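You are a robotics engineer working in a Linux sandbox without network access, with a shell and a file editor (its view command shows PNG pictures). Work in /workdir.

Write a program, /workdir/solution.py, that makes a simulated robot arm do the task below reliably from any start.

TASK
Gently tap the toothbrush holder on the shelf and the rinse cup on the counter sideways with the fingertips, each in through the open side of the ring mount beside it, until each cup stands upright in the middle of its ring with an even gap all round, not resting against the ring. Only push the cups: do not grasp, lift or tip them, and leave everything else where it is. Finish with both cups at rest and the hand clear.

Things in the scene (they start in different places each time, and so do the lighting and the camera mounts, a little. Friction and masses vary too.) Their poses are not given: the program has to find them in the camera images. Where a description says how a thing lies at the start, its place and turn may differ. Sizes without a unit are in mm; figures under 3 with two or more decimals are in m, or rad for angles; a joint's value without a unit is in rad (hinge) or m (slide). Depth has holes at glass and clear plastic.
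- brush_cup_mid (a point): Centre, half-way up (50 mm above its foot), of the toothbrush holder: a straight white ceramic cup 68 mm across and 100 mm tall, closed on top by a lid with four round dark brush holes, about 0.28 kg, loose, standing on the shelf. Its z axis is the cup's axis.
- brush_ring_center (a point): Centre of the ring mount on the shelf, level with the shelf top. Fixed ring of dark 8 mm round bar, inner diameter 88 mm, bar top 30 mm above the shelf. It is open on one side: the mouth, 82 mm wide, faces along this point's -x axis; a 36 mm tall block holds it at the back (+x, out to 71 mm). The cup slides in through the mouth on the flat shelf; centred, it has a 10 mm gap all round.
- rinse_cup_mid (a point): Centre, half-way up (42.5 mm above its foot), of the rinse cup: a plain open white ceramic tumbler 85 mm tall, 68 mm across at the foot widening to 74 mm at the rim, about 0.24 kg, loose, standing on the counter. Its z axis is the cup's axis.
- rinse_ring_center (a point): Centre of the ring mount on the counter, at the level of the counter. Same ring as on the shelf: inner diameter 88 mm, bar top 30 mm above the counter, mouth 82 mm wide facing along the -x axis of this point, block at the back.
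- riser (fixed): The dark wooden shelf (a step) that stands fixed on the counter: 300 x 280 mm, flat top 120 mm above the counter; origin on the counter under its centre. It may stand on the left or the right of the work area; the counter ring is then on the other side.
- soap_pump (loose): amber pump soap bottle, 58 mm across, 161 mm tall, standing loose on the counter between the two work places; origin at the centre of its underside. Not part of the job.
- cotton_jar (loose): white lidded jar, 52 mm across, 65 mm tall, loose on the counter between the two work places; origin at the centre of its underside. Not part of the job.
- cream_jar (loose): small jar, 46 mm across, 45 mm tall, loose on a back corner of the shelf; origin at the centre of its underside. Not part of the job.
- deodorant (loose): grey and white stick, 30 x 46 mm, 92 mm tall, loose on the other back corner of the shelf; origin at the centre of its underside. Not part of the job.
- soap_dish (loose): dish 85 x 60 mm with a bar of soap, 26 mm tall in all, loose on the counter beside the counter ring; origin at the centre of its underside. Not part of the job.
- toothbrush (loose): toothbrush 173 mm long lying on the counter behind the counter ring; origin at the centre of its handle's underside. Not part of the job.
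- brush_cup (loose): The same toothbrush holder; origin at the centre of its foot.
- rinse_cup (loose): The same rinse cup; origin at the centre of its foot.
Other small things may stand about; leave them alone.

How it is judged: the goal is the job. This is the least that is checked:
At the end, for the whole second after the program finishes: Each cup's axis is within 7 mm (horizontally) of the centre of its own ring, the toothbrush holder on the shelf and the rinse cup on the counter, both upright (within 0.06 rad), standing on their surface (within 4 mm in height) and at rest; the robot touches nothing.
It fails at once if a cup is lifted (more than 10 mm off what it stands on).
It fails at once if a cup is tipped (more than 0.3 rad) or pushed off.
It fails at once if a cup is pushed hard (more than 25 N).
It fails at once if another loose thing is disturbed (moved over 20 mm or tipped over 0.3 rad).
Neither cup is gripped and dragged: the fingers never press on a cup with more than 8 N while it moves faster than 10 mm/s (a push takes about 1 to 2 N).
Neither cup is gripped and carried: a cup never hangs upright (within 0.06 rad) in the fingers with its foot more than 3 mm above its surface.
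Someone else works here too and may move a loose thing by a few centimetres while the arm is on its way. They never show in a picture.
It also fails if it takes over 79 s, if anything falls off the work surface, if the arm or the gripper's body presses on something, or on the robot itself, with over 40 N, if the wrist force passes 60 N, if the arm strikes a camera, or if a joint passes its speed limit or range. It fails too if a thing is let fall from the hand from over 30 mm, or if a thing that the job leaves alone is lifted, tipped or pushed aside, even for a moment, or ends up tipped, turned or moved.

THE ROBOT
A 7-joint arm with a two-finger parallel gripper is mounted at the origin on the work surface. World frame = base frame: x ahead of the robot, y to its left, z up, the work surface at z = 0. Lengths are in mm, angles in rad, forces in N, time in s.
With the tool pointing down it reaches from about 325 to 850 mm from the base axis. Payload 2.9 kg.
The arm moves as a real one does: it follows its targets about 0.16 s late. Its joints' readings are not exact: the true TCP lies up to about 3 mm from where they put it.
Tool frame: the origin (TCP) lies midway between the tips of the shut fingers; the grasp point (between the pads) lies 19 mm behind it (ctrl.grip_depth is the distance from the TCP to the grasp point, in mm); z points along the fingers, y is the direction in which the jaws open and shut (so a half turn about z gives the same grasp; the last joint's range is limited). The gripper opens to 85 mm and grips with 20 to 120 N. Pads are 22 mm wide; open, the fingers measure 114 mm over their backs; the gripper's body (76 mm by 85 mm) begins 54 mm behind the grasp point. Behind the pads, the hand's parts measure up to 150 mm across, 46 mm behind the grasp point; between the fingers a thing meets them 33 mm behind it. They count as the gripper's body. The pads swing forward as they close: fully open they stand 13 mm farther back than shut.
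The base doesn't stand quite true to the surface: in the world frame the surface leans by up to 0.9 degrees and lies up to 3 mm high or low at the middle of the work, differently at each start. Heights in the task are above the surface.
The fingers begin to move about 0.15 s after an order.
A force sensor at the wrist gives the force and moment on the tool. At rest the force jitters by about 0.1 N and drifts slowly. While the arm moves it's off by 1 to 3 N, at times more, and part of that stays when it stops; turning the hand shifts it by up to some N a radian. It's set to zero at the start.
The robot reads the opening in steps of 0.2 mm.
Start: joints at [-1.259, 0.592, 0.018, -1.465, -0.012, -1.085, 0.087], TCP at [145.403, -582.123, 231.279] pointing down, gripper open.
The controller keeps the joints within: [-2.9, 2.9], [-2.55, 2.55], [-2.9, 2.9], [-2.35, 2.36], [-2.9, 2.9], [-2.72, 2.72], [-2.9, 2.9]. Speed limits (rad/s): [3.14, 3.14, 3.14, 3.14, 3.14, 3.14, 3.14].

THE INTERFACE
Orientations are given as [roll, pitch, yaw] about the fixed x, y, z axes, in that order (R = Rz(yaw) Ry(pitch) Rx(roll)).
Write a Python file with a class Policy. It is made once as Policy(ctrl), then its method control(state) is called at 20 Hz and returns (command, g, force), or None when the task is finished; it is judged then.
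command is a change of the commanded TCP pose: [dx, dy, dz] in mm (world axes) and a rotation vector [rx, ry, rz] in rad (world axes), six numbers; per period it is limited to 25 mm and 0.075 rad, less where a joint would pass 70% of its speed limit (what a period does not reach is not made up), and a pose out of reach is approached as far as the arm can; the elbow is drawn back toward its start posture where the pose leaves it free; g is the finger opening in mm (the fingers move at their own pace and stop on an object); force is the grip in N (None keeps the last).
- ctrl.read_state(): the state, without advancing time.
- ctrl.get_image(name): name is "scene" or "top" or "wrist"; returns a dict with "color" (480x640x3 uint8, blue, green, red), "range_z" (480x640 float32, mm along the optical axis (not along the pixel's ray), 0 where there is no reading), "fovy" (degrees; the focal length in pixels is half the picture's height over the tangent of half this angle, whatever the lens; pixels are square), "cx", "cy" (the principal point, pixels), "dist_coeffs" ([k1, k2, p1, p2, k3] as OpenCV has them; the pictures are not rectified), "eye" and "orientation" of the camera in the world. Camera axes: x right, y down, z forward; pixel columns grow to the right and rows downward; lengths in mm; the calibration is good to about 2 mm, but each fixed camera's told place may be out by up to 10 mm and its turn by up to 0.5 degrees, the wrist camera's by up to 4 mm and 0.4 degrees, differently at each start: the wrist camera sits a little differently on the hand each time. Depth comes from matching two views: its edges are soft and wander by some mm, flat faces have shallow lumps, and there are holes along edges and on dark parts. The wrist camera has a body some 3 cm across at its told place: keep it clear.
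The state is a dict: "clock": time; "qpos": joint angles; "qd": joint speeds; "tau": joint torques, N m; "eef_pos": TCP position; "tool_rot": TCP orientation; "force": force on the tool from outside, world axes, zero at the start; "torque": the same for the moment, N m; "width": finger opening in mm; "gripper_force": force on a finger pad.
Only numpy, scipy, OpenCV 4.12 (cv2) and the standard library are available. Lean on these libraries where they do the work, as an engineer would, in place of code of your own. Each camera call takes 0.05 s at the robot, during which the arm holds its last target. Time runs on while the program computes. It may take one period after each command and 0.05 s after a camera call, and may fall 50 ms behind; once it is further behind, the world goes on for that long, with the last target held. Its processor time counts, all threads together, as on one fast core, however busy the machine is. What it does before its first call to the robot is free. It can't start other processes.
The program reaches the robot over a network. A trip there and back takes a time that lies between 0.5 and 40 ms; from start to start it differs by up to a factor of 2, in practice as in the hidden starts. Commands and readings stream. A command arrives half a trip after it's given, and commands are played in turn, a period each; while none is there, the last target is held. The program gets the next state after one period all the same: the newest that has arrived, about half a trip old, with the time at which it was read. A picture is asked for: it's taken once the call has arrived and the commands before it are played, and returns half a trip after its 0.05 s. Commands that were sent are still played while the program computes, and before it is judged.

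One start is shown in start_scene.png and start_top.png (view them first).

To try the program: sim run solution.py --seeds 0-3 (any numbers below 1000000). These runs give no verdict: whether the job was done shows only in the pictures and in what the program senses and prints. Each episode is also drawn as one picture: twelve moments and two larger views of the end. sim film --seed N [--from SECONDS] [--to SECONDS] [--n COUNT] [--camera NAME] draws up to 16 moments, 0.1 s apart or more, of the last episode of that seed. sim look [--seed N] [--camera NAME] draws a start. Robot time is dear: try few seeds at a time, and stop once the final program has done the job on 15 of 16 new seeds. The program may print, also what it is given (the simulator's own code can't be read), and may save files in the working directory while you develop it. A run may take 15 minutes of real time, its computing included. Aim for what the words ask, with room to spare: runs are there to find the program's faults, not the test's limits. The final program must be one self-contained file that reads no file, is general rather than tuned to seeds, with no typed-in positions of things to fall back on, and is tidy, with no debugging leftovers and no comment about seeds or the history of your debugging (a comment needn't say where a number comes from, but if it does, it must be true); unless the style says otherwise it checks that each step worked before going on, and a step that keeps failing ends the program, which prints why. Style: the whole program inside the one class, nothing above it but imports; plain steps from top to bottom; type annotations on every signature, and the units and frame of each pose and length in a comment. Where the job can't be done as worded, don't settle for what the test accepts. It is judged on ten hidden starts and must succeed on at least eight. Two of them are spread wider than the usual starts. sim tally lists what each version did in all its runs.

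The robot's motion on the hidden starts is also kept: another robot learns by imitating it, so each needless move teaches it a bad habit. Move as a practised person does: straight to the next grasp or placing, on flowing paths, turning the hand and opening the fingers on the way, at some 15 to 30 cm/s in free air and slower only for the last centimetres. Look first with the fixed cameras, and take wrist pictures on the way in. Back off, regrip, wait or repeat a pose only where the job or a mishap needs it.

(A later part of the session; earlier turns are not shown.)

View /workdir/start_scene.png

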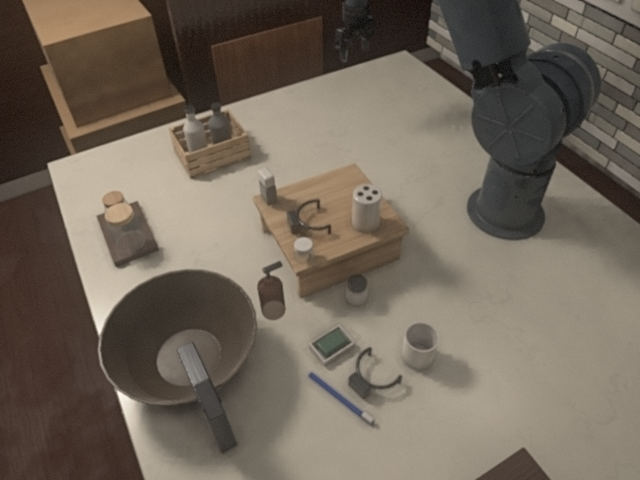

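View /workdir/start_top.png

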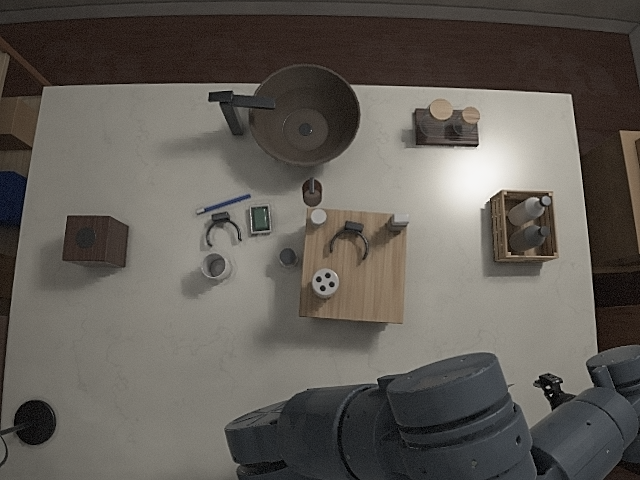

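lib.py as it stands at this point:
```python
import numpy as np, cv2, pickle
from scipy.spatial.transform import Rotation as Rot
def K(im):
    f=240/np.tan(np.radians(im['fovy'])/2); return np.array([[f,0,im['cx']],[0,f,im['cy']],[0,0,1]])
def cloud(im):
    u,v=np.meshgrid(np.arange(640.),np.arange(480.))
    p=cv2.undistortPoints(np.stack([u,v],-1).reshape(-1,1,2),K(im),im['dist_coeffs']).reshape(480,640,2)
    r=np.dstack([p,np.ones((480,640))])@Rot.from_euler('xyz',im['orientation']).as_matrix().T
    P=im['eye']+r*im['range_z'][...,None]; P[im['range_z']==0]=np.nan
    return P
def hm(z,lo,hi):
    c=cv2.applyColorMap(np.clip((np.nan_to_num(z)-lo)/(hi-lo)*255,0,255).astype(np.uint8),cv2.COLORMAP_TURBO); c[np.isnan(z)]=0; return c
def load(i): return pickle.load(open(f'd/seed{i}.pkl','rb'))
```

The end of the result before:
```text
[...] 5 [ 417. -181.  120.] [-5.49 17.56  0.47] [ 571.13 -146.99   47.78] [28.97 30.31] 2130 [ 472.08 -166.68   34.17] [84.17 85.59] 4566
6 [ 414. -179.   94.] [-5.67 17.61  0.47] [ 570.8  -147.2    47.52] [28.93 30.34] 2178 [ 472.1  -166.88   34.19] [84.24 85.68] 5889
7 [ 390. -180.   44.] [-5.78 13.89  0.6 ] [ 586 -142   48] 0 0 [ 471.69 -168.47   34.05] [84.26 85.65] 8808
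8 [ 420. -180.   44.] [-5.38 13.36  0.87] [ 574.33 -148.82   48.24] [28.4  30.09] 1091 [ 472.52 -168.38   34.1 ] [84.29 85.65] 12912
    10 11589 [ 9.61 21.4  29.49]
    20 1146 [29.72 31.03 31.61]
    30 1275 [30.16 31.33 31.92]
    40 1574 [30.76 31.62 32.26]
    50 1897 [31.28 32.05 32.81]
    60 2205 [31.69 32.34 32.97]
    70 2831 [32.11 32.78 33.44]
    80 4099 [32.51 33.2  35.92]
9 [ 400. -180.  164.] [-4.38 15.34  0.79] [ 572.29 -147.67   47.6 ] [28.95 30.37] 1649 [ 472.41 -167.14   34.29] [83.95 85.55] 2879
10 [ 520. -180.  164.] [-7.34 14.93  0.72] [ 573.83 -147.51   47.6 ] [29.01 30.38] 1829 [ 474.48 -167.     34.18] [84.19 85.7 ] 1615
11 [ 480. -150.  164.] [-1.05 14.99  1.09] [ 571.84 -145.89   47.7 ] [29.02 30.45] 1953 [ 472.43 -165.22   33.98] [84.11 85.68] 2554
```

```bash
cd /workdir; cat > solution.py <<'E'
from collections import deque
from collections.abc import Generator
from dataclasses import dataclass

import cv2
import numpy as np
from scipy.interpolate import BPoly
from scipy.optimize import least_squares
from scipy.spatial import cKDTree
from scipy.spatial.transform import Rotation


class Policy:
    """Pushes each cup into its ring with the tips of the half-open fingers.

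    The fingers stand closer together than a cup is wide, so both tips touch its back, low down,
    and steer it without holding it.

    Lengths are in mm, angles in rad, forces in N, times in s. Frames:
      world    the robot's base frame.
      level    world x, y of the place on a support (counter or shelf) under a point, and the
               point's height above that support.
      ring     origin at a ring's centre, +x from its mouth to its block, z as in the level frame.
      heading  origin under the TCP, +x the way the hand faces, +y to its left.
    A hand pose is [x, y, z, heading, tilt]: the TCP in the world, the yaw of the heading frame,
    and how far the fingers point forward from straight down.
    A plane is [a, b, c] with z = a x + b y + c in the world.
    """

    PERIOD = 0.05  # s
    LAG = 0.21  # s from giving a command to seeing it in the state
    TIME_LIMIT = 75.0  # s
    TRIES = 4  # pushes per cup

    SHELF_HEIGHT = 120.0  # mm above the counter
    RING_RADIUS = 48.0  # mm, to the middle of the bar
    BAR_RADIUS = 4.0  # mm
    BAR_HEIGHT = 26.0  # mm, middle of the bar above the support
    BAR_END = np.array([-16.7, 45.0])  # mm, ring frame; the other end mirrors it in y
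    CENTRED = 4.5  # mm between cup axis and ring centre that counts as done

    OPENING = 40.0  # mm between the pads
    TILT = 0.24  # rad, keeps the knuckles off the cup's rim
    LOOK_TILT = 0.30  # rad, brings the ring into the wrist picture
    SEAT = 38.0  # mm, heading frame x of the axis of a cup that touches both tips
    STANDOFF = 18.0  # mm between tips and cup at the end of the descent
    PUSH_HEIGHT = 24.0  # mm, TCP above the support
    NUDGE_HEIGHT = 42.0  # mm, TCP above the support when reaching over the ring
    LOOK_HEIGHT = 170.0  # mm, TCP above the support
    HAND_LENGTH = 359.0  # mm from the wrist joint to the TCP
    SHOULDER = np.array([0.0, 0.0, 371.0])  # mm, world
    FOLDED = 352.0  # mm, least shoulder-to-wrist distance that keeps the elbow off its limit

    FREE_SPEED = 280.0  # mm/s
    PUSH_SPEED = 70.0  # mm/s
    TOUCH_SPEED = 40.0  # mm/s
    ACCELERATION = 700.0  # mm/s^2
    POSE_SCALE = np.array([1.0, 1.0, 1.0, 230.0, 400.0])  # mm of travel per unit of a hand pose

    CELL = 4.0  # mm, side of a height map cell
    MAP_CORNER = np.array([100.0, -700.0])  # mm, world; the map spans the reach ahead of the base
    MAP_SHAPE = (210, 350)  # cells along world x and y

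    class Failure(Exception):
        """A step did not work and the program has to end."""

    @dataclass
    class Station:
        """A cup, its ring and what stands about them."""

        name: str
        lidded: bool
        height: float  # mm, of the cup
        plane: np.ndarray  # of the support, world
        cup: np.ndarray | None = None  # [x, y] mm, level frame
        ring: np.ndarray | None = None  # [x, y, yaw] mm and rad, level frame
        ring_heading: float = 0.0  # rad, world: the hand's heading when it last saw the ring
        clutter: np.ndarray | None = None  # rows of [x, y, z] mm, ring frame
        curve: np.ndarray | None = None  # Bezier rows of [cup x, cup y, heading], ring frame

    @dataclass
    class View:
        """A depth picture of one support."""

        points: np.ndarray  # rows of [x, y, z] mm, level frame
        eye: np.ndarray  # [x, y, z] mm, level frame
        heights: np.ndarray  # mm above the support per map cell, NaN where unseen
        hand: np.ndarray  # hand pose at the moment of the picture

    def __init__(self, ctrl: object) -> None:
        self.ctrl = ctrl
        # Cell centres, [x, y] mm, level frame.
        self.cells = (np.moveaxis(np.indices(self.MAP_SHAPE), 0, -1) + 0.5) * self.CELL + self.MAP_CORNER
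        self.rays = {}  # per camera: pixel rays at unit depth, camera frame
        self.skyline = np.zeros(self.MAP_SHAPE)  # mm, world z that the TCP keeps above in transit
        self.camera_error = np.zeros(2)  # mm, heading frame: seen minus true place of a thing
        self.velocity = np.zeros(5)  # of the hand pose, scaled to mm/s
        self.trim = np.zeros(5)  # hand pose the arm settles at, minus the sum of the commands
        self.history = deque(maxlen=20)  # rows of [clock, *sum of the commands]
        self.residuals = deque(maxlen=25)  # recent readings of the trim
        self.state = ctrl.read_state()
        self.target = self.hand_pose()  # hand pose wanted now
        self.sent = self.target.copy()  # hand pose that the commands add up to
        self.sent_rotation = Rotation.from_euler("xyz", self.state["tool_rot"])  # tool to world
        picture = ctrl.get_image("wrist")
        # The wrist camera's told place (mm) and turn, tool frame.
        self.mount_place = self.sent_rotation.inv().apply(picture["eye"] - self.state["eef_pos"])
        self.mount_turn = self.sent_rotation.inv() * Rotation.from_euler("xyz", picture["orientation"])
        self.steps = self.run()

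    def control(self, state: dict) -> tuple | None:
        self.state = state
        try:
            if state["clock"] > self.TIME_LIMIT:
                raise self.Failure("out of time")
            return next(self.steps, None)
        except self.Failure as reason:
            print(f"Stopped: {reason}.")
            return None

    # ---------------------------------------------------------------- the job

    def run(self) -> Generator:
        """Find everything, centre the nearer cup, then the other, and check the first again."""
        first, second = self.survey()
        if np.linalg.norm(second.cup - self.target[:2]) < np.linalg.norm(first.cup - self.target[:2]):
            first, second = second, first
        yield from self.centre_cup(first)
        yield from self.centre_cup(second)
        if self.was_moved(first):
            yield from self.centre_cup(first)
        yield from self.halt()
        print("Both cups are centred.")

    def centre_cup(self, station: Station) -> Generator:
        """Look, push and check on the way up; push again only if the cup is not centred."""
        yield from self.travel(self.look_pose(station))
        yield from self.inspect(station)
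        pushes = 0
        while (miss := np.linalg.norm(station.cup - station.ring[:2])) > self.CENTRED:  # mm
            if pushes == self.TRIES:
                raise self.Failure(f"the {station.name} is still {miss:.1f} mm off after {pushes} pushes")
            pushes += 1
            in_ring = miss < 14.0
            path = self.plan_nudge(station) if in_ring else self.plan_push(station)
            if (yield from self.descend(station, path, watch=not in_ring)):
                yield from self.push(station, path, watch=not in_ring)
            yield from self.withdraw(station)
            yield from self.inspect(station)
        print(f"The {station.name} stands {miss:.1f} mm from its ring's centre.")

    def survey(self) -> list[Station]:
        """Find the counter, the shelf, the cups and the rings with a fixed camera."""
        for camera in ("top", "scene", "top"):
            points, eye, hand = self.take_cloud(camera)
            points = points[(points[:, 2] < 400.0) & (np.linalg.norm(points[:, :2] - hand[:2], axis=1) > 130.0)]
            counter = self.fit_plane(points, np.array([0.0, 0.0, np.median(points[:, 2])]))
            heights = self.level_view(points, eye, hand, counter).heights
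            raised = (abs(heights - self.SHELF_HEIGHT) < 10.0).astype(np.uint8)
            outlines, _ = cv2.findContours(raised, cv2.RETR_EXTERNAL, cv2.CHAIN_APPROX_SIMPLE)
            if not outlines:
                continue
            outline = cv2.convexHull(max(outlines, key=cv2.contourArea))
            on_shelf = cv2.fillConvexPoly(np.zeros_like(raised), outline, 1) > 0
            shelf = counter + [0.0, 0.0, self.SHELF_HEIGHT]

            # In transit the TCP stays 40 mm above whatever is within 90 mm of it.
            solid = cv2.medianBlur(np.nan_to_num(heights), 3)
            self.skyline = cv2.dilate(solid, cv2.getStructuringElement(cv2.MORPH_ELLIPSE, (45, 45))) + 40.0

            found = []
            for station, area in ((self.Station("toothbrush holder", True, 100.0, shelf), on_shelf),
                                  (self.Station("rinse cup", False, 85.0, counter), ~on_shelf)):
                view = self.level_view(points, eye, hand, station.plane)
                station.cup = self.find_cup(view, station, area)
                if station.cup is None:
                    break
                yaws = np.radians(np.arange(-180.0, 180.0, 10.0))
                station.ring = self.find_ring(view, area & self.around(station.cup, 280.0), yaws)
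                if station.ring is None:
                    break
                station.clutter = self.find_clutter(view, station)
                station.curve = self.plan_curve(station)
                found.append(station)
            if len(found) == 2:
                return found
        raise self.Failure("the fixed cameras do not show both cups and both rings")

    def inspect(self, station: Station) -> Generator:
        """Measure cup, ring and clutter from above; rise for a wider view if that fails."""
        for _ in range(3):
            view = self.take_view("wrist", station)
            cup = self.find_cup(view, station, self.around(station.cup, 120.0))
            ring = self.find_ring(view, self.around(station.ring[:2], 36.0), station.ring[2:])
            if cup is not None and ring is not None:
                station.cup, station.ring, station.ring_heading = cup, ring, view.hand[3]
                places = ring[:2] + self.turn(station.clutter[:, :2], ring[2])  # mm, level frame
                unseen = np.isnan(view.heights[self.cell_of(places)])
                station.clutter = np.vstack([station.clutter[unseen], self.find_clutter(view, station)])
                return
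            middle = (station.cup + station.ring[:2]) / 2  # mm, level frame
            behind = middle - self.SEAT * self.direction(self.target[3])
            yield from self.glide(np.r_[behind, self.target[2] + 60.0, self.target[3], self.LOOK_TILT], 40.0, 3.0)
        raise self.Failure(f"the wrist camera does not show the {station.name} and its ring")

    def descend(self, station: Station, path: np.ndarray, watch: bool) -> Generator[tuple, None, bool]:
        """Come down behind the first of the hand poses `path`; False if the cup has left it."""
        back = np.r_[-self.facing(path[0]), 0.0, 0.0, 0.0]  # 1 mm away from the cup, hand pose
        above = path[0] + (self.STANDOFF + 12.0) * back
        above[2] = self.plane_z(station.plane, above[:2]) + station.height + 20.0
        for goal, end_speed, blend in ((above, 160.0, 20.0), (path[0] + self.STANDOFF * back, self.TOUCH_SPEED, 2.0)):
            yield from self.glide(goal, end_speed, blend)
            if watch:
                cup = self.find_cup(self.take_view("wrist", station), station, self.around(station.cup, 80.0))
                if cup is None or np.linalg.norm(cup - station.cup) > 9.0:
                    print(f"The {station.name} is no longer where it was; looking again.")
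                    return False
        return True

    def push(self, station: Station, path: np.ndarray, watch: bool) -> Generator:
        """Follow the hand poses `path`, easing in and out; stop if the cup jams or slips away."""
        path = np.vstack([self.target, path])
        # Progress in mm; a turn counts as travel so that the hand slows down in bends.
        marks = np.r_[0.0, np.cumsum(np.linalg.norm(np.diff(path[:, :4], axis=0) * [1, 1, 1, 70], axis=1))]
        planned = self.ring_centre(station)  # mm, level frame
        shift = np.zeros(5)  # hand pose added to the path as the ring's place is refined
        free_force = self.state["force"].copy()  # N, world
        done, speed, next_look = 0.0, self.TOUCH_SPEED, marks[1] + 25.0  # mm, mm/s, mm
        while done < marks[-1]:
            cruise = self.PUSH_SPEED if done > marks[1] + 4.0 else self.TOUCH_SPEED
            speed = min(speed + 10.0, cruise, 8.0 + 2.5 * (marks[-1] - done))
            done = min(done + speed * self.PERIOD, marks[-1])
            shift[:2] += self.limit(self.ring_centre(station) - planned - shift[:2], 0.2 * speed * self.PERIOD)
            yield self.command(self.interpolate(done, marks, path) + shift)
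            if np.linalg.norm(self.state["force"] - free_force) > 6.5:
                print(f"The {station.name} resists; letting go.")
                return
            if watch and next_look <= done < marks[-1] - 15.0:
                next_look = done + 28.0
                if not self.track(station):
                    print(f"The {station.name} is not at the fingertips; letting go.")
                    return
        station.cup = station.ring[:2].copy()
        for _ in range(20):
            if (self.target - self.hand_pose())[:2] @ self.facing(self.target) < 0.8:  # mm still to go
                return
            yield self.command(self.target)

    def track(self, station: Station) -> bool:
        """During a push: is the cup at the tips? Its place there calibrates the wrist camera."""
        view = self.take_view("wrist", station)
        cup = self.find_cup(view, station, self.around(view.hand[:2], 100.0))
        if cup is None:
            return False
        station.cup = cup
        error = self.turn(cup - view.hand[:2], -view.hand[3]) - [self.SEAT, 0.0]  # mm, heading frame
        if np.linalg.norm(error) > 11.0:
            return False
        self.camera_error = error
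        ring = self.fit_ring(view, station.ring)
        if ring is not None and np.linalg.norm(ring[:2] - station.ring[:2]) < 6.0:
            station.ring, station.ring_heading = ring, view.hand[3]
        return True

    def withdraw(self, station: Station) -> Generator:
        """Draw the tips straight back from the cup and sweep up to where the ring shows."""
        self.velocity = np.zeros(5)
        back = np.r_[-self.facing(self.target), 0.0, 0.0, 0.0]  # 1 mm away from the cup, hand pose
        clear = self.target + 26.0 * back + [0.0, 0.0, 5.0, 0.0, 0.0]
        above = self.target + 36.0 * back
        above[2] = self.plane_z(station.plane, above[:2]) + self.LOOK_HEIGHT + 15.0
        above[4] = self.LOOK_TILT
        yield from self.glide(clear, 120.0, 10.0)
        yield from self.glide(above, 90.0, 6.0)

    def was_moved(self, station: Station) -> bool:
        """Does a fixed camera show that a finished cup has since left its ring's centre?"""
        for camera in ("top", "scene"):
            view = self.take_view(camera, station)
            cup = self.find_cup(view, station, self.around(station.cup, 120.0))
            ring = self.find_ring(view, self.around(station.ring[:2], 36.0), station.ring[2:])
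            if cup is not None and ring is not None:
                station.cup = station.ring[:2] + cup - ring[:2]
                return bool(np.linalg.norm(cup - ring[:2]) > 10.0)  # mm
        return False

    # ---------------------------------------------------------------- planning

    def look_pose(self, station: Station) -> np.ndarray:
        """Hand pose over the start of the push, moved towards the ring until that is in view."""
        heading = station.ring[2] + station.curve[0, 2]
        place = station.cup - (self.SEAT + self.STANDOFF) * self.direction(heading)  # mm, level frame
        ring = self.turn(station.ring[:2] - place, -heading)  # mm, heading frame
        place = place + self.turn(ring - np.clip(ring, [0.0, -120.0], [145.0, 110.0]), heading)
        return np.r_[place, self.plane_z(station.plane, place) + self.LOOK_HEIGHT, heading, self.LOOK_TILT]

    def plan_curve(self, station: Station) -> np.ndarray:
        """Bezier rows [cup x, cup y, heading] (ring frame) of the best way through the mouth."""
        start = self.turn(station.cup - station.ring[:2], -station.ring[2])  # mm, ring frame
        basis = BPoly(np.eye(5)[:, None, :], [0.0, 1.0])(np.linspace(0.0, 1.0, 20))
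        low, tall = self.clutter_trees(station)
        # Where the wrist is at the start: mm above the shoulder, and mm behind the cup.
        wrist_z = (self.plane_z(station.plane, station.cup) + self.PUSH_HEIGHT
                   + self.HAND_LENGTH * np.cos(self.TILT) - self.SHOULDER[2])
        wrist_back = np.full((len(basis), 1), self.SEAT + self.HAND_LENGTH * np.sin(self.TILT))
        wrist_back[0] += self.STANDOFF

        def unpack(values: np.ndarray) -> np.ndarray:
            return np.column_stack([np.vstack([start, values[:6].reshape(3, 2), [0.0, 0.0]]), values[6:] / 50.0])

        def costs(values: np.ndarray) -> np.ndarray:
            curve = unpack(values)
            samples = basis @ curve
            cup, heading = samples[:, :2], samples[:, 2]
            step = self.turn(np.diff(cup, axis=0), -(heading[1:] + heading[:-1]) / 2)  # mm, heading frame
            slant = np.arctan2(step[:, 1], step[:, 0])  # rad from the heading to the cup's motion
            bend = np.diff(heading) / (np.hypot(*step.T) + 1e-3)  # rad/mm
            # The friction under the cup acts on a line that has to pass between the tips.
            off_middle = 28.0 * slant + 700.0 * bend  # mm
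            to_bar_end = np.hypot(cup[:, 0] - self.BAR_END[0], abs(cup[:, 1]) - self.BAR_END[1])  # mm
            wanted = np.clip(45.0 + 0.25 * (self.BAR_END[0] - cup[:, 0]), 45.0, 52.0)  # mm
            wrist = station.ring[:2] + self.turn(cup - wrist_back * self.direction(heading), station.ring[2])
            return np.concatenate([
                0.05 * np.diff(curve[:, :2], axis=0).ravel(),
                0.05 * np.diff(curve[:, :2], 2, axis=0).ravel(),
                8.0 * np.diff(curve[:, 2]),
                [20.0 * heading[-1]],
                2.0 * slant,
                0.12 * off_middle,
                0.6 * np.maximum(abs(off_middle) - 9.0, 0.0),
                1.0 * np.maximum(wanted - to_bar_end, 0.0),
                1.5 * np.maximum(self.FOLDED - np.hypot(np.hypot(*wrist.T), wrist_z), 0.0),
                0.4 * np.maximum(14.0 - self.clearances(cup, heading, low, tall), 0.0).ravel(),
            ])

        if station.curve is not None and np.linalg.norm(station.curve[0, :2] - start) < 12.0:
            guesses, effort = [np.r_[station.curve[1:4, :2].ravel(), 50.0 * station.curve[:, 2]]], 4
        else:
            depth = min(0.6 * start[0], -0.8 * abs(start[1]))  # mm, ring frame x at which to turn in
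            inner = np.array([[(start[0] + depth) / 2, 0.65 * start[1]], [depth, 0.2 * start[1]], [depth / 2, 0.0]])
            bearing = np.arctan2(*(inner[0] - start)[::-1])  # rad, ring frame
            guesses = [np.r_[inner.ravel(), 50.0 * np.linspace(bearing + side, 0.0, 5)] for side in (-0.5, 0.5)]
            effort = 20
        fits = [least_squares(costs, guess, max_nfev=effort, ftol=1e-3) for guess in guesses]
        return unpack(fits[np.argmin([fit.cost for fit in fits])].x)

    def plan_push(self, station: Station) -> np.ndarray:
        """Hand poses that take the cup from where it stands through the mouth to the centre."""
        station.curve = self.plan_curve(station)
        samples = BPoly(station.curve[:, None, :], [0.0, 1.0])(np.linspace(0.0, 1.0, 60))
        return self.hand_path(station, samples, self.PUSH_HEIGHT)

    def plan_nudge(self, station: Station) -> np.ndarray:
        """Hand poses that reach over the bar and centre a cup that is already inside its ring."""
        start = self.turn(station.cup - station.ring[:2], -station.ring[2])  # mm, ring frame
        bearing = np.arctan2(-start[1], -start[0])  # rad, ring frame
        path = self.hand_path(station, np.linspace([*start, bearing], [0.0, 0.0, bearing], 5), self.NUDGE_HEIGHT)
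        # Either side of the tips will do: lean the other way in place of a half turn.
        half_turns = round((path[0, 3] - self.target[3]) / np.pi)
        path[:, 3] -= np.pi * half_turns
        path[:, 4] *= (-1) ** half_turns
        return path

    def hand_path(self, station: Station, samples: np.ndarray, height: float) -> np.ndarray:
        """Hand poses `height` mm above the support for rows [cup x, cup y, heading], ring frame."""
        if self.clearances(samples[:, :2], samples[:, 2], *self.clutter_trees(station)).min() < -4.0:
            raise self.Failure(f"something stands in the way of the {station.name}")
        heading = samples[:, 2] + station.ring[2]  # rad, world
        cup = self.ring_centre(station) + self.turn(samples[:, :2], station.ring[2])  # mm, level frame
        tcp = cup - self.SEAT * self.direction(heading)
        return np.column_stack([tcp, self.plane_z(station.plane, tcp) + height, heading, np.full(len(tcp), self.TILT)])

    def ring_centre(self, station: Station) -> np.ndarray:
        """The ring's centre (mm, level frame) with the wrist camera's error taken out."""
        return station.ring[:2] - self.turn(self.camera_error, station.ring_heading)

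    def clutter_trees(self, station: Station) -> tuple[cKDTree, cKDTree]:
        """All clutter, and the part tall enough to meet the knuckles; mm, ring frame."""
        points = np.vstack([station.clutter, np.full(3, 1e4)])  # a far point, so that no tree is empty
        return cKDTree(points[:, :2]), cKDTree(points[points[:, 2] > 52.0, :2])

    def clearances(self, cup: np.ndarray, heading: np.ndarray, low: cKDTree, tall: cKDTree) -> np.ndarray:
        """Room in mm about cup, tips and knuckles for rows of cup places and headings, ring frame."""
        # Discs that cover them, standoff included: [x, y, radius] mm from the cup, heading axes.
        discs = np.array([[0, 0, 36], [-46, 24, 16], [-46, -24, 16], [-64, 36, 32], [-64, -36, 32]])
        centres = cup + self.turn(discs[:, None, :2], heading)
        return np.vstack([low.query(centres[:3])[0], tall.query(centres[3:])[0]]) - discs[:, 2:]

    # ---------------------------------------------------------------- seeing

    def take_cloud(self, camera: str) -> tuple[np.ndarray, np.ndarray, np.ndarray]:
        """One picture: its points on the map and its eye (mm, world), and the hand pose then."""
        picture = self.ctrl.get_image(camera)
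        stride = 2 if camera == "wrist" else 1
        depth = picture["range_z"][::stride, ::stride]
        if camera not in self.rays:
            focal = len(picture["range_z"]) / 2 / np.tan(np.radians(picture["fovy"]) / 2)
            matrix = np.array([[focal, 0.0, picture["cx"]], [0.0, focal, picture["cy"]], [0.0, 0.0, 1.0]])
            pixels = stride * np.dstack(np.indices(depth.shape, dtype=float)[::-1]).reshape(-1, 1, 2)
            rays = cv2.undistortPoints(pixels, matrix, np.asarray(picture["dist_coeffs"]))
            self.rays[camera] = np.column_stack([rays[:, 0], np.ones(len(rays))])
        eye = np.asarray(picture["eye"])
        turn = Rotation.from_euler("xyz", picture["orientation"])
        points = eye + (self.rays[camera] * depth.reshape(-1, 1)) @ turn.as_matrix().T
        keep = depth.ravel() > 0
        for axis in (0, 1):
            keep &= (points[:, axis] > self.cells[0, 0, axis]) & (points[:, axis] < self.cells[-1, -1, axis])
        hand = self.hand_pose()
        if camera == "wrist":
            tool = turn * self.mount_turn.inv()
            hand = self.pose_of(eye - tool.apply(self.mount_place), tool)
            x, y, z = ((points - hand[:3]) @ tool.as_matrix()).T  # mm, tool frame
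            fingers = ((abs(x) < 22.0) & (abs(y) < 80.0) & (z < 6.0)).reshape(depth.shape)
            keep &= cv2.dilate(fingers.astype(np.uint8), np.ones((7, 7), np.uint8)).ravel() == 0
        return points[keep], eye, hand

    def take_view(self, camera: str, station: Station) -> View:
        """One picture, levelled on the station's support, whose plane it measures afresh."""
        points, eye, hand = self.take_cloud(camera)
        station.plane = self.fit_plane(points[np.hypot(*(points[:, :2] - station.cup).T) < 200.0], station.plane)
        return self.level_view(points, eye, hand, station.plane)

    def fit_plane(self, points: np.ndarray, plane: np.ndarray) -> np.ndarray:
        """The plane through those points (mm, world) that lie near the guess `plane`."""
        sample = points[::1 + len(points) // 4000]
        rows = np.column_stack([sample[:, :2], np.ones(len(sample))])
        for band in (22.0, 10.0, 5.0, 3.0):  # mm
            near = abs(sample[:, 2] - rows @ plane) < band
            if near.sum() > 100:
                plane = np.linalg.lstsq(rows[near], sample[near, 2], rcond=None)[0]
        return plane

    def level_view(self, points: np.ndarray, eye: np.ndarray, hand: np.ndarray, plane: np.ndarray) -> View:
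        """Take points and eye (mm, world) to the level frame of `plane` and map their heights."""
        level = np.vstack([eye, points])
        level[:, 2] -= self.plane_z(plane, level[:, :2])
        level[:, :2] += level[:, 2:] * plane[:2]
        heights = np.full(self.MAP_SHAPE, -np.inf, np.float32)
        cells = np.ravel_multi_index(self.cell_of(level[1:, :2]), self.MAP_SHAPE)
        np.maximum.at(heights.reshape(-1), cells, level[1:, 2].astype(np.float32))
        heights[np.isinf(heights)] = np.nan
        return self.View(level[1:], level[0], heights, hand)

    def find_cup(self, view: View, station: Station, area: np.ndarray) -> np.ndarray | None:
        """The cup's axis (mm, level frame) within the cells `area`, from the outline of its top."""
        radius = np.hypot(*(np.mgrid[-14:15, -14:15] * self.CELL))  # mm from a template's centre
        upper = (view.heights > 0.65 * station.height) & (view.heights < station.height + 15.0)
        if station.lidded:
            score = self.share(upper, radius < 32.0)
        else:
            score = self.share(upper, abs(radius - 34.0) < 4.0) - self.share(upper, radius < 22.0)
        score = np.where(area, score - self.share(upper, abs(radius - 49.0) < 4.0), 0.0)
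        if score.max() < (0.5 if station.lidded else 0.3):
            return None
        rough = self.cells.reshape(-1, 2)[score.argmax()]
        top = view.points[abs(view.points[:, 2] - station.height) < 6.0]
        top = top[np.hypot(*(top[:, :2] - rough).T) < 45.0]
        if len(top) < 20:
            return None
        outline = cv2.convexHull(self.sight(top, view.eye, station.height).astype(np.float32))[:, 0]

        def misfit(circle: np.ndarray) -> np.ndarray:
            return np.hypot(*(outline - circle[:2]).T) - circle[2]

        circle = least_squares(misfit, np.r_[rough, 35.0], loss="soft_l1", f_scale=0.5, max_nfev=15).x
        return circle[:2] if 30.0 < circle[2] < 41.0 else None

    def find_ring(self, view: View, area: np.ndarray, yaws: np.ndarray) -> np.ndarray | None:
        """The ring [x, y, yaw] (level frame) within the cells `area`, near one of `yaws`."""
        offsets = np.moveaxis(np.mgrid[-20:21, -20:21], 0, -1) * self.CELL  # mm, world axes
        low = (view.heights > 14.0) & (view.heights < 42.0)
        best, rough = 0.2, None
        for yaw in yaws:
            local = self.turn(offsets, -yaw)  # mm, ring frame
            to_bar = self.bar_distance(local)
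            block = (abs(local[..., 0] - 61.0) < 10.0) & (abs(local[..., 1]) < 20.0)
            empty = (to_bar > 9.0) & (to_bar < 17.0) & (local[..., 0] < 42.0)
            score = np.where(area, self.share(low, (to_bar < self.BAR_RADIUS) | block) - self.share(low, empty), 0.0)
            if score.max() > best:
                best, rough = score.max(), np.r_[self.cells.reshape(-1, 2)[score.argmax()], yaw]
        return None if rough is None else self.fit_ring(view, rough)

    def fit_ring(self, view: View, rough: np.ndarray) -> np.ndarray | None:
        """Refine a ring [x, y, yaw] (level frame) from which rays its bar stops and which pass.

        Rays stopped by the cup count for neither, so a partly hidden ring will do if an end shows.
        """
        points = view.points[view.points[:, 2] < 34.0]
        local = self.turn(self.sight(points, view.eye, self.BAR_HEIGHT) - rough[:2], -rough[2])  # mm, ring frame
        near = (self.bar_distance(local) < 10.0) & (local[:, 0] < 36.0)
        local, stopped = local[near], points[near, 2] > 19.0
        ends = 0
        for end in (self.BAR_END, self.BAR_END * [1, -1]):
            close = np.hypot(*(local - end).T) < 10.0
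            ends += (close & stopped).sum() >= 3 and (close & ~stopped & (local[:, 0] < end[0] - 4.0)).sum() >= 3
        if ends == 0:
            return None
        stiffness = np.array([0.1, 0.1, 2.0 if ends == 2 else 500.0])  # one end alone does not fix the yaw

        def misfit(change: np.ndarray) -> np.ndarray:
            to_bar = self.bar_distance(self.turn(local - change[:2], -change[2]))
            return np.r_[0.5 + 0.5 * np.tanh((self.BAR_RADIUS - to_bar) / 1.5) - stopped, stiffness * change]

        fit = least_squares(misfit, np.zeros(3), x_scale=[1.0, 1.0, 0.02], ftol=1e-3, max_nfev=15)
        if 2.0 * fit.cost > 0.5 * stopped.sum():
            return None
        return rough + np.r_[self.turn(fit.x[:2], rough[2]), fit.x[2]]

    def find_clutter(self, view: View, station: Station) -> np.ndarray:
        """Rows [x, y, z] (mm, ring frame) of what rises above the support, bar cup and ring."""
        raised = cv2.morphologyEx((view.heights > 9.0).astype(np.uint8), cv2.MORPH_OPEN, np.ones((3, 3), np.uint8))
        other = (raised > 0) & self.around(station.cup, 260.0) & ~self.around(station.cup, 46.0)
        local = self.turn(self.cells[other] - station.ring[:2], -station.ring[2])
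        mount = (np.hypot(*local.T) < 60.0) | (abs(local - [61.0, 0.0]) < [18.0, 30.0]).all(axis=1)
        return np.column_stack([local, view.heights[other]])[~mount]

    def bar_distance(self, local: np.ndarray) -> np.ndarray:
        """Distance in mm from places [x, y] (mm, ring frame) to the middle line of the bar."""
        x, y = local[..., 0], abs(local[..., 1])
        in_mouth = x * self.BAR_END[1] < y * self.BAR_END[0]
        to_end = np.hypot(x - self.BAR_END[0], y - self.BAR_END[1])
        return np.where(in_mouth, to_end, abs(np.hypot(x, y) - self.RING_RADIUS))

    def around(self, place: np.ndarray, radius: float) -> np.ndarray:
        """The map cells within `radius` mm of a place (mm, level frame)."""
        return (self.cells[:, :1, 0] - place[0]) ** 2 + (self.cells[:1, :, 1] - place[1]) ** 2 < radius ** 2

    def cell_of(self, places: np.ndarray) -> tuple[np.ndarray, np.ndarray]:
        """Map indices for rows of places (mm, level frame)."""
        indices = ((places - self.MAP_CORNER) / self.CELL).astype(int)
        return indices[:, 0].clip(0, self.MAP_SHAPE[0] - 1), indices[:, 1].clip(0, self.MAP_SHAPE[1] - 1)

    @staticmethod
    def share(cells: np.ndarray, template: np.ndarray) -> np.ndarray:
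        """Per map cell, the share of a template centred there that falls on the marked cells."""
        kernel = (template / template.sum()).astype(np.float32)
        return cv2.filter2D(cells.astype(np.float32), -1, kernel, borderType=cv2.BORDER_CONSTANT)

    @staticmethod
    def sight(points: np.ndarray, eye: np.ndarray, height: float) -> np.ndarray:
        """Where the rays from the eye to the points cross a height; all mm, level frame."""
        return eye[:2] + (points[:, :2] - eye[:2]) * (eye[2] - height) / (eye[2] - points[:, 2:])

    # ---------------------------------------------------------------- moving

    def travel(self, goal: np.ndarray) -> Generator:
        """Go to a hand pose through free air, arching over whatever is in the way."""
        line = np.linspace(self.target, goal, 30)
        line[1:-1, 2] = np.maximum(line[:, 2], self.skyline[self.cell_of(line[:, :2])])[1:-1]
        here = 0
        while True:
            slopes = (line[here + 1:, 2] - line[here, 2]) / np.arange(1, len(line) - here)
            here += 1 + np.flatnonzero(slopes > slopes.max() - 0.1)[-1]
            if here == len(line) - 1:
                break
            yield from self.glide(line[here], self.FREE_SPEED, 25.0)
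        yield from self.glide(goal, 100.0, 8.0)

    def glide(self, goal: np.ndarray, end_speed: float, blend: float) -> Generator:
        """Head for a hand pose and hand over to the next move `blend` mm short, at `end_speed` mm/s."""
        free_force = self.state["force"].copy()  # N, world
        course = (goal - self.target) * self.POSE_SCALE  # mm
        while True:
            gap = (goal - self.target) * self.POSE_SCALE  # mm
            distance = np.linalg.norm(gap)
            if distance <= blend or gap @ course < 0.0:
                return
            speed = min(self.FREE_SPEED, np.sqrt(end_speed ** 2 + 1.3 * self.ACCELERATION * (distance - blend)))
            self.velocity += self.limit(gap / distance * speed - self.velocity, self.ACCELERATION * self.PERIOD)
            yield self.command(self.target + self.velocity * self.PERIOD / self.POSE_SCALE)
            if np.linalg.norm(self.state["force"] - free_force) > 15.0:
                yield self.command(self.hand_pose())
                raise self.Failure("the hand met something on its way")

    def halt(self) -> Generator:
        """Slow the hand to a stop."""
        while self.velocity.any():
            self.velocity -= self.limit(self.velocity, self.ACCELERATION * self.PERIOD)
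            yield self.command(self.target + self.velocity * self.PERIOD / self.POSE_SCALE)

    def command(self, pose: np.ndarray) -> tuple[np.ndarray, float, float]:
        """One period's command towards a hand pose, making up what earlier periods did not reach."""
        self.history.append(np.r_[self.state["clock"], self.sent])
        history = np.array(self.history)
        # The lag is known only roughly, so the reading is set against the nearest of the poses then due.
        moments = self.state["clock"] - self.LAG + self.PERIOD + np.linspace(-0.05, 0.05, 11)
        misses = self.hand_pose() - self.interpolate(moments, history[:, 0], history[:, 1:])
        misses[:, 3] = (misses[:, 3] + np.pi) % (2 * np.pi) - np.pi
        self.residuals.append(misses[np.linalg.norm(misses * self.POSE_SCALE, axis=1).argmin()])
        # The median passes over the short errors of a joint that sticks as it reverses.
        self.trim += 0.25 * (np.median(self.residuals, axis=0) - self.trim)

        sent = pose - self.trim
        rotation = Rotation.from_euler("xyz", [np.pi, -sent[4], sent[3]])
        change = np.r_[sent[:3] - self.sent[:3], (rotation * self.sent_rotation.inv()).as_rotvec()]
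        self.target, self.sent, self.sent_rotation = pose, sent, rotation
        return change, self.OPENING, 20.0

    def hand_pose(self) -> np.ndarray:
        """The hand pose in the latest state."""
        return self.pose_of(self.state["eef_pos"], Rotation.from_euler("xyz", self.state["tool_rot"]))

    # ---------------------------------------------------------------- geometry

    @staticmethod
    def pose_of(tcp: np.ndarray, tool: Rotation) -> np.ndarray:
        """The hand pose for a TCP (mm, world) and a rotation from tool to world."""
        _, pitch, yaw = tool.as_euler("xyz")
        return np.r_[tcp, yaw, -pitch]

    def facing(self, pose: np.ndarray) -> np.ndarray:
        """The horizontal unit vector (world) along which the fingers of a hand pose lean."""
        return np.sign(pose[4]) * self.direction(pose[3])

    @staticmethod
    def direction(angle: float | np.ndarray) -> np.ndarray:
        """Unit vectors [x, y] at angles in rad."""
        return np.stack([np.cos(angle), np.sin(angle)], axis=-1)

    @staticmethod
    def turn(vectors: np.ndarray, angle: float | np.ndarray) -> np.ndarray:
        """Vectors [x, y] turned about z by angles in rad."""
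        x, y, cos, sin = vectors[..., 0], vectors[..., 1], np.cos(angle), np.sin(angle)
        return np.stack([cos * x - sin * y, sin * x + cos * y], axis=-1)

    @staticmethod
    def plane_z(plane: np.ndarray, places: np.ndarray) -> float | np.ndarray:
        """World z of a plane at places [x, y]; mm, world."""
        return places @ plane[:2] + plane[2]

    @staticmethod
    def limit(vector: np.ndarray, length: float) -> np.ndarray:
        """The vector, shortened to `length` if it is longer."""
        return vector * (length / max(np.linalg.norm(vector), length))

    @staticmethod
    def interpolate(at: float | np.ndarray, marks: np.ndarray, rows: np.ndarray) -> np.ndarray:
        """Rows given at rising marks, interpolated linearly."""
        return np.stack([np.interp(at, marks, column) for column in rows.T], axis=-1)
E
cat > hook.txt <<'E'

import pickle, time
Base=Policy
class Policy(Base):
    def __init__(s,ctrl):
        s.L=[]; s.I=[]; s.ph=''; s.t0=0; s.M=[]
        np.set_printoptions(precision=1,suppress=True,linewidth=200)
        class C:
            def read_state(c): return ctrl.read_state()
            def get_image(c,n):
                im=ctrl.get_image(n); s.I.append((n,s.ph,s.state['clock'],im)); return im
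        super().__init__(C())
    def control(s,st):
        r=super().control(st); s.L.append((s.ph,st,s.target.copy(),s.trim.copy(),s.residuals[-1] if s.residuals else np.zeros(5)))
        if r is None:
            key="%d"%(abs(s.I[1][3]['eye'][0]*1000)%100000); Q=np.array([l[1]['qpos'] for l in s.L])
            print('KEY',key,'t',st['clock'],'qmax',' '.join('%.2f'%v for v in abs(Q).max(0)))
            pickle.dump((s.L,s.I,s.M),open('d/r%s.pkl'%key,'wb'))
        return r
    def rel(s,n): return s.turn(n.cup-n.ring[:2],-n.ring[2])
    def take_view(s,c,n):
        s.M.append((len(s.I),dict(vars(n)))); return super().take_view(c,n)
    def inspect(s,n):
        s.ph='inspect'; k=len(s.I); r0=s.rel(n); yield from super().inspect(n); print('%.1f'%s.state['clock'],'inspect x%d'%(len(s.I)-k),r0,'->',s.rel(n),'ring',n.ring*[1,1,57.3])
    def track(s,n):
        r0=n.ring; r=super().track(n); print('     track',s.rel(n),'cam',s.camera_error,'dring',(n.ring-r0)*[1,1,57.3]); return r
    def was_moved(s,n):
        k=len(s.I); r=super().was_moved(n); print('recheck',len(s.I)-k,s.rel(n)); return r
    def travel(s,g): s.ph='travel'; yield from super().travel(g)
    def withdraw(s,n): s.ph='withdraw'; yield from super().withdraw(n)
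    def descend(s,n,p,watch): s.ph='descend'; return (yield from super().descend(n,p,watch))
    def hand_path(s,n,sm,h):
        print('   plan head',np.degrees(sm[[0,-1],2]),'clear',s.clearances(sm[:,:2],sm[:,2],*s.clutter_trees(n)).min(1).clip(0,999)); return super().hand_path(n,sm,h)
    def push(s,n,p,watch):
        s.ph='push'; k=len(s.L); yield from super().push(n,p,watch)
        F=np.array([l[1]['force'] for l in s.L[k:]]); R=np.array([l[4]-l[3] for l in s.L[k:]])
        print('   push F %.1f'%np.linalg.norm(F-F[0],axis=1).max(),'pad %.1f'%max(l[1]['gripper_force'] for l in s.L[k:]),'maxerr',abs(R[:,:3]).max(0),'enderr',s.turn((s.hand_pose()-s.target)[:2],-n.ring[2]),'trim',s.trim*[1,1,1,57,57],'roll %.1f'%(180-abs(np.degrees(s.state['tool_rot'][0]))))
E
cat solution.py hook.txt > dbg.py
cat > off.py <<'E'
from lib import *
from solution import Policy
from scipy.interpolate import BPoly
import time,sys
np.set_printoptions(precision=1,suppress=True,linewidth=200)
T=[]
for i in range(32):
    d=load(i)
    class C:
        n=0
        def read_state(c): return d['st']
        def get_image(c,n): c.n+=1; return d[n]
    c=C(); p=Policy(c); t=time.process_time(); S=p.survey(); t=time.process_time()-t
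    for s in S:
        sm=BPoly(s.curve[:,None,:],[0,1])(np.linspace(0,1,20)); cup=sm[:,:2]; h=sm[:,2]
        st=p.turn(np.diff(cup,axis=0),-(h[1:]+h[:-1])/2); sl=np.arctan2(st[:,1],st[:,0]); off=28*sl+700*np.diff(h)/np.hypot(*st.T)
        w=s.cup-(56+85)*p.direction(h[0]+s.ring[2])
        print(i,c.n,'%.2f'%t,s.name[:5],cup[0],np.degrees(h[[0,-1]]),'slant %.0f off %.0f post %.1f wrist %.0f'%(np.degrees(abs(sl).max()),abs(off).max(),p.bar_distance(cup).min(),np.hypot(np.hypot(*w),120*s.lidded)),p.clearances(cup,h,*p.clutter_trees(s)).min().round())
        im=np.full((200,200,3),255,np.uint8); f=lambda q:(int(100-q[1]/2),int(60-q[0]/2))
        for q in s.clutter: cv2.circle(im,f(q),1,(0,0,200) if q[2]>52 else (0,180,0),-1)
        cv2.ellipse(im,f([0,0]),(24,24),-90,-110,110,(0,0,0),3); cv2.circle(im,f(cup[0]),17,(200,0,0))
        for q in sm:
            cv2.circle(im,f(q),1,(200,0,0)); cv2.line(im,f(q[:2]+p.turn(np.array([-38,28]),q[2])),f(q[:2]+p.turn(np.array([-38,-28]),q[2])),(130,130,130))
        cv2.putText(im,str(i),(5,190),0,.5,0); T.append(im)
cv2.imwrite('a.png',np.vstack([np.hstack(T[i:i+8]) for i in range(0,64,8)]))
E
OMP_NUM_THREADS=1 python3 off.py
```

View /workdir/a.png

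```text
0 3 0.90 tooth [-111.1    0.5] [ 0.3 -0.1] slant 1 off 1 post 44.9 wrist 362 34.0
0 3 0.90 rinse [-99.7  -1.6] [  3.1 -13.7] slant 27 off 12 post 44.7 wrist 372 8.0
1 3 0.87 tooth [-45.  -96.3] [99.5  2.1] slant 33 off 9 post 44.5 wrist 835 77.0
1 3 0.87 rinse [-102.8  -17.2] [15.2  0.2] slant 9 off 2 post 44.9 wrist 416 55.0
2 3 0.90 tooth [-101.7   26. ] [-23.8  -0.3] slant 12 off 3 post 44.9 wrist 594 58.0
2 3 0.90 rinse [-98.1   4. ] [-4.7  0.1] slant 2 off 1 post 45.0 wrist 373 51.0
3 3 0.87 tooth [-98.1  47.9] [-41.7  -0.8] slant 18 off 5 post 44.6 wrist 408 76.0
3 3 0.87 rinse [-93.8  17.9] [-21.8 -26.4] slant 57 off 14 post 43.2 wrist 457 1.0
Traceback (most recent call last):
  File "/workdir/off.py", line 13, in <module>
    c=C(); p=Policy(c); t=time.process_time(); S=p.survey(); t=time.process_time()-t
                                                 ~~~~~~~~^^
  File "/workdir/solution.py", line 187, in survey
    raise self.Failure("the fixed cameras do not show both cups and both rings")
solution.Policy.Failure: the fixed cameras do not show both cups and both rings
```

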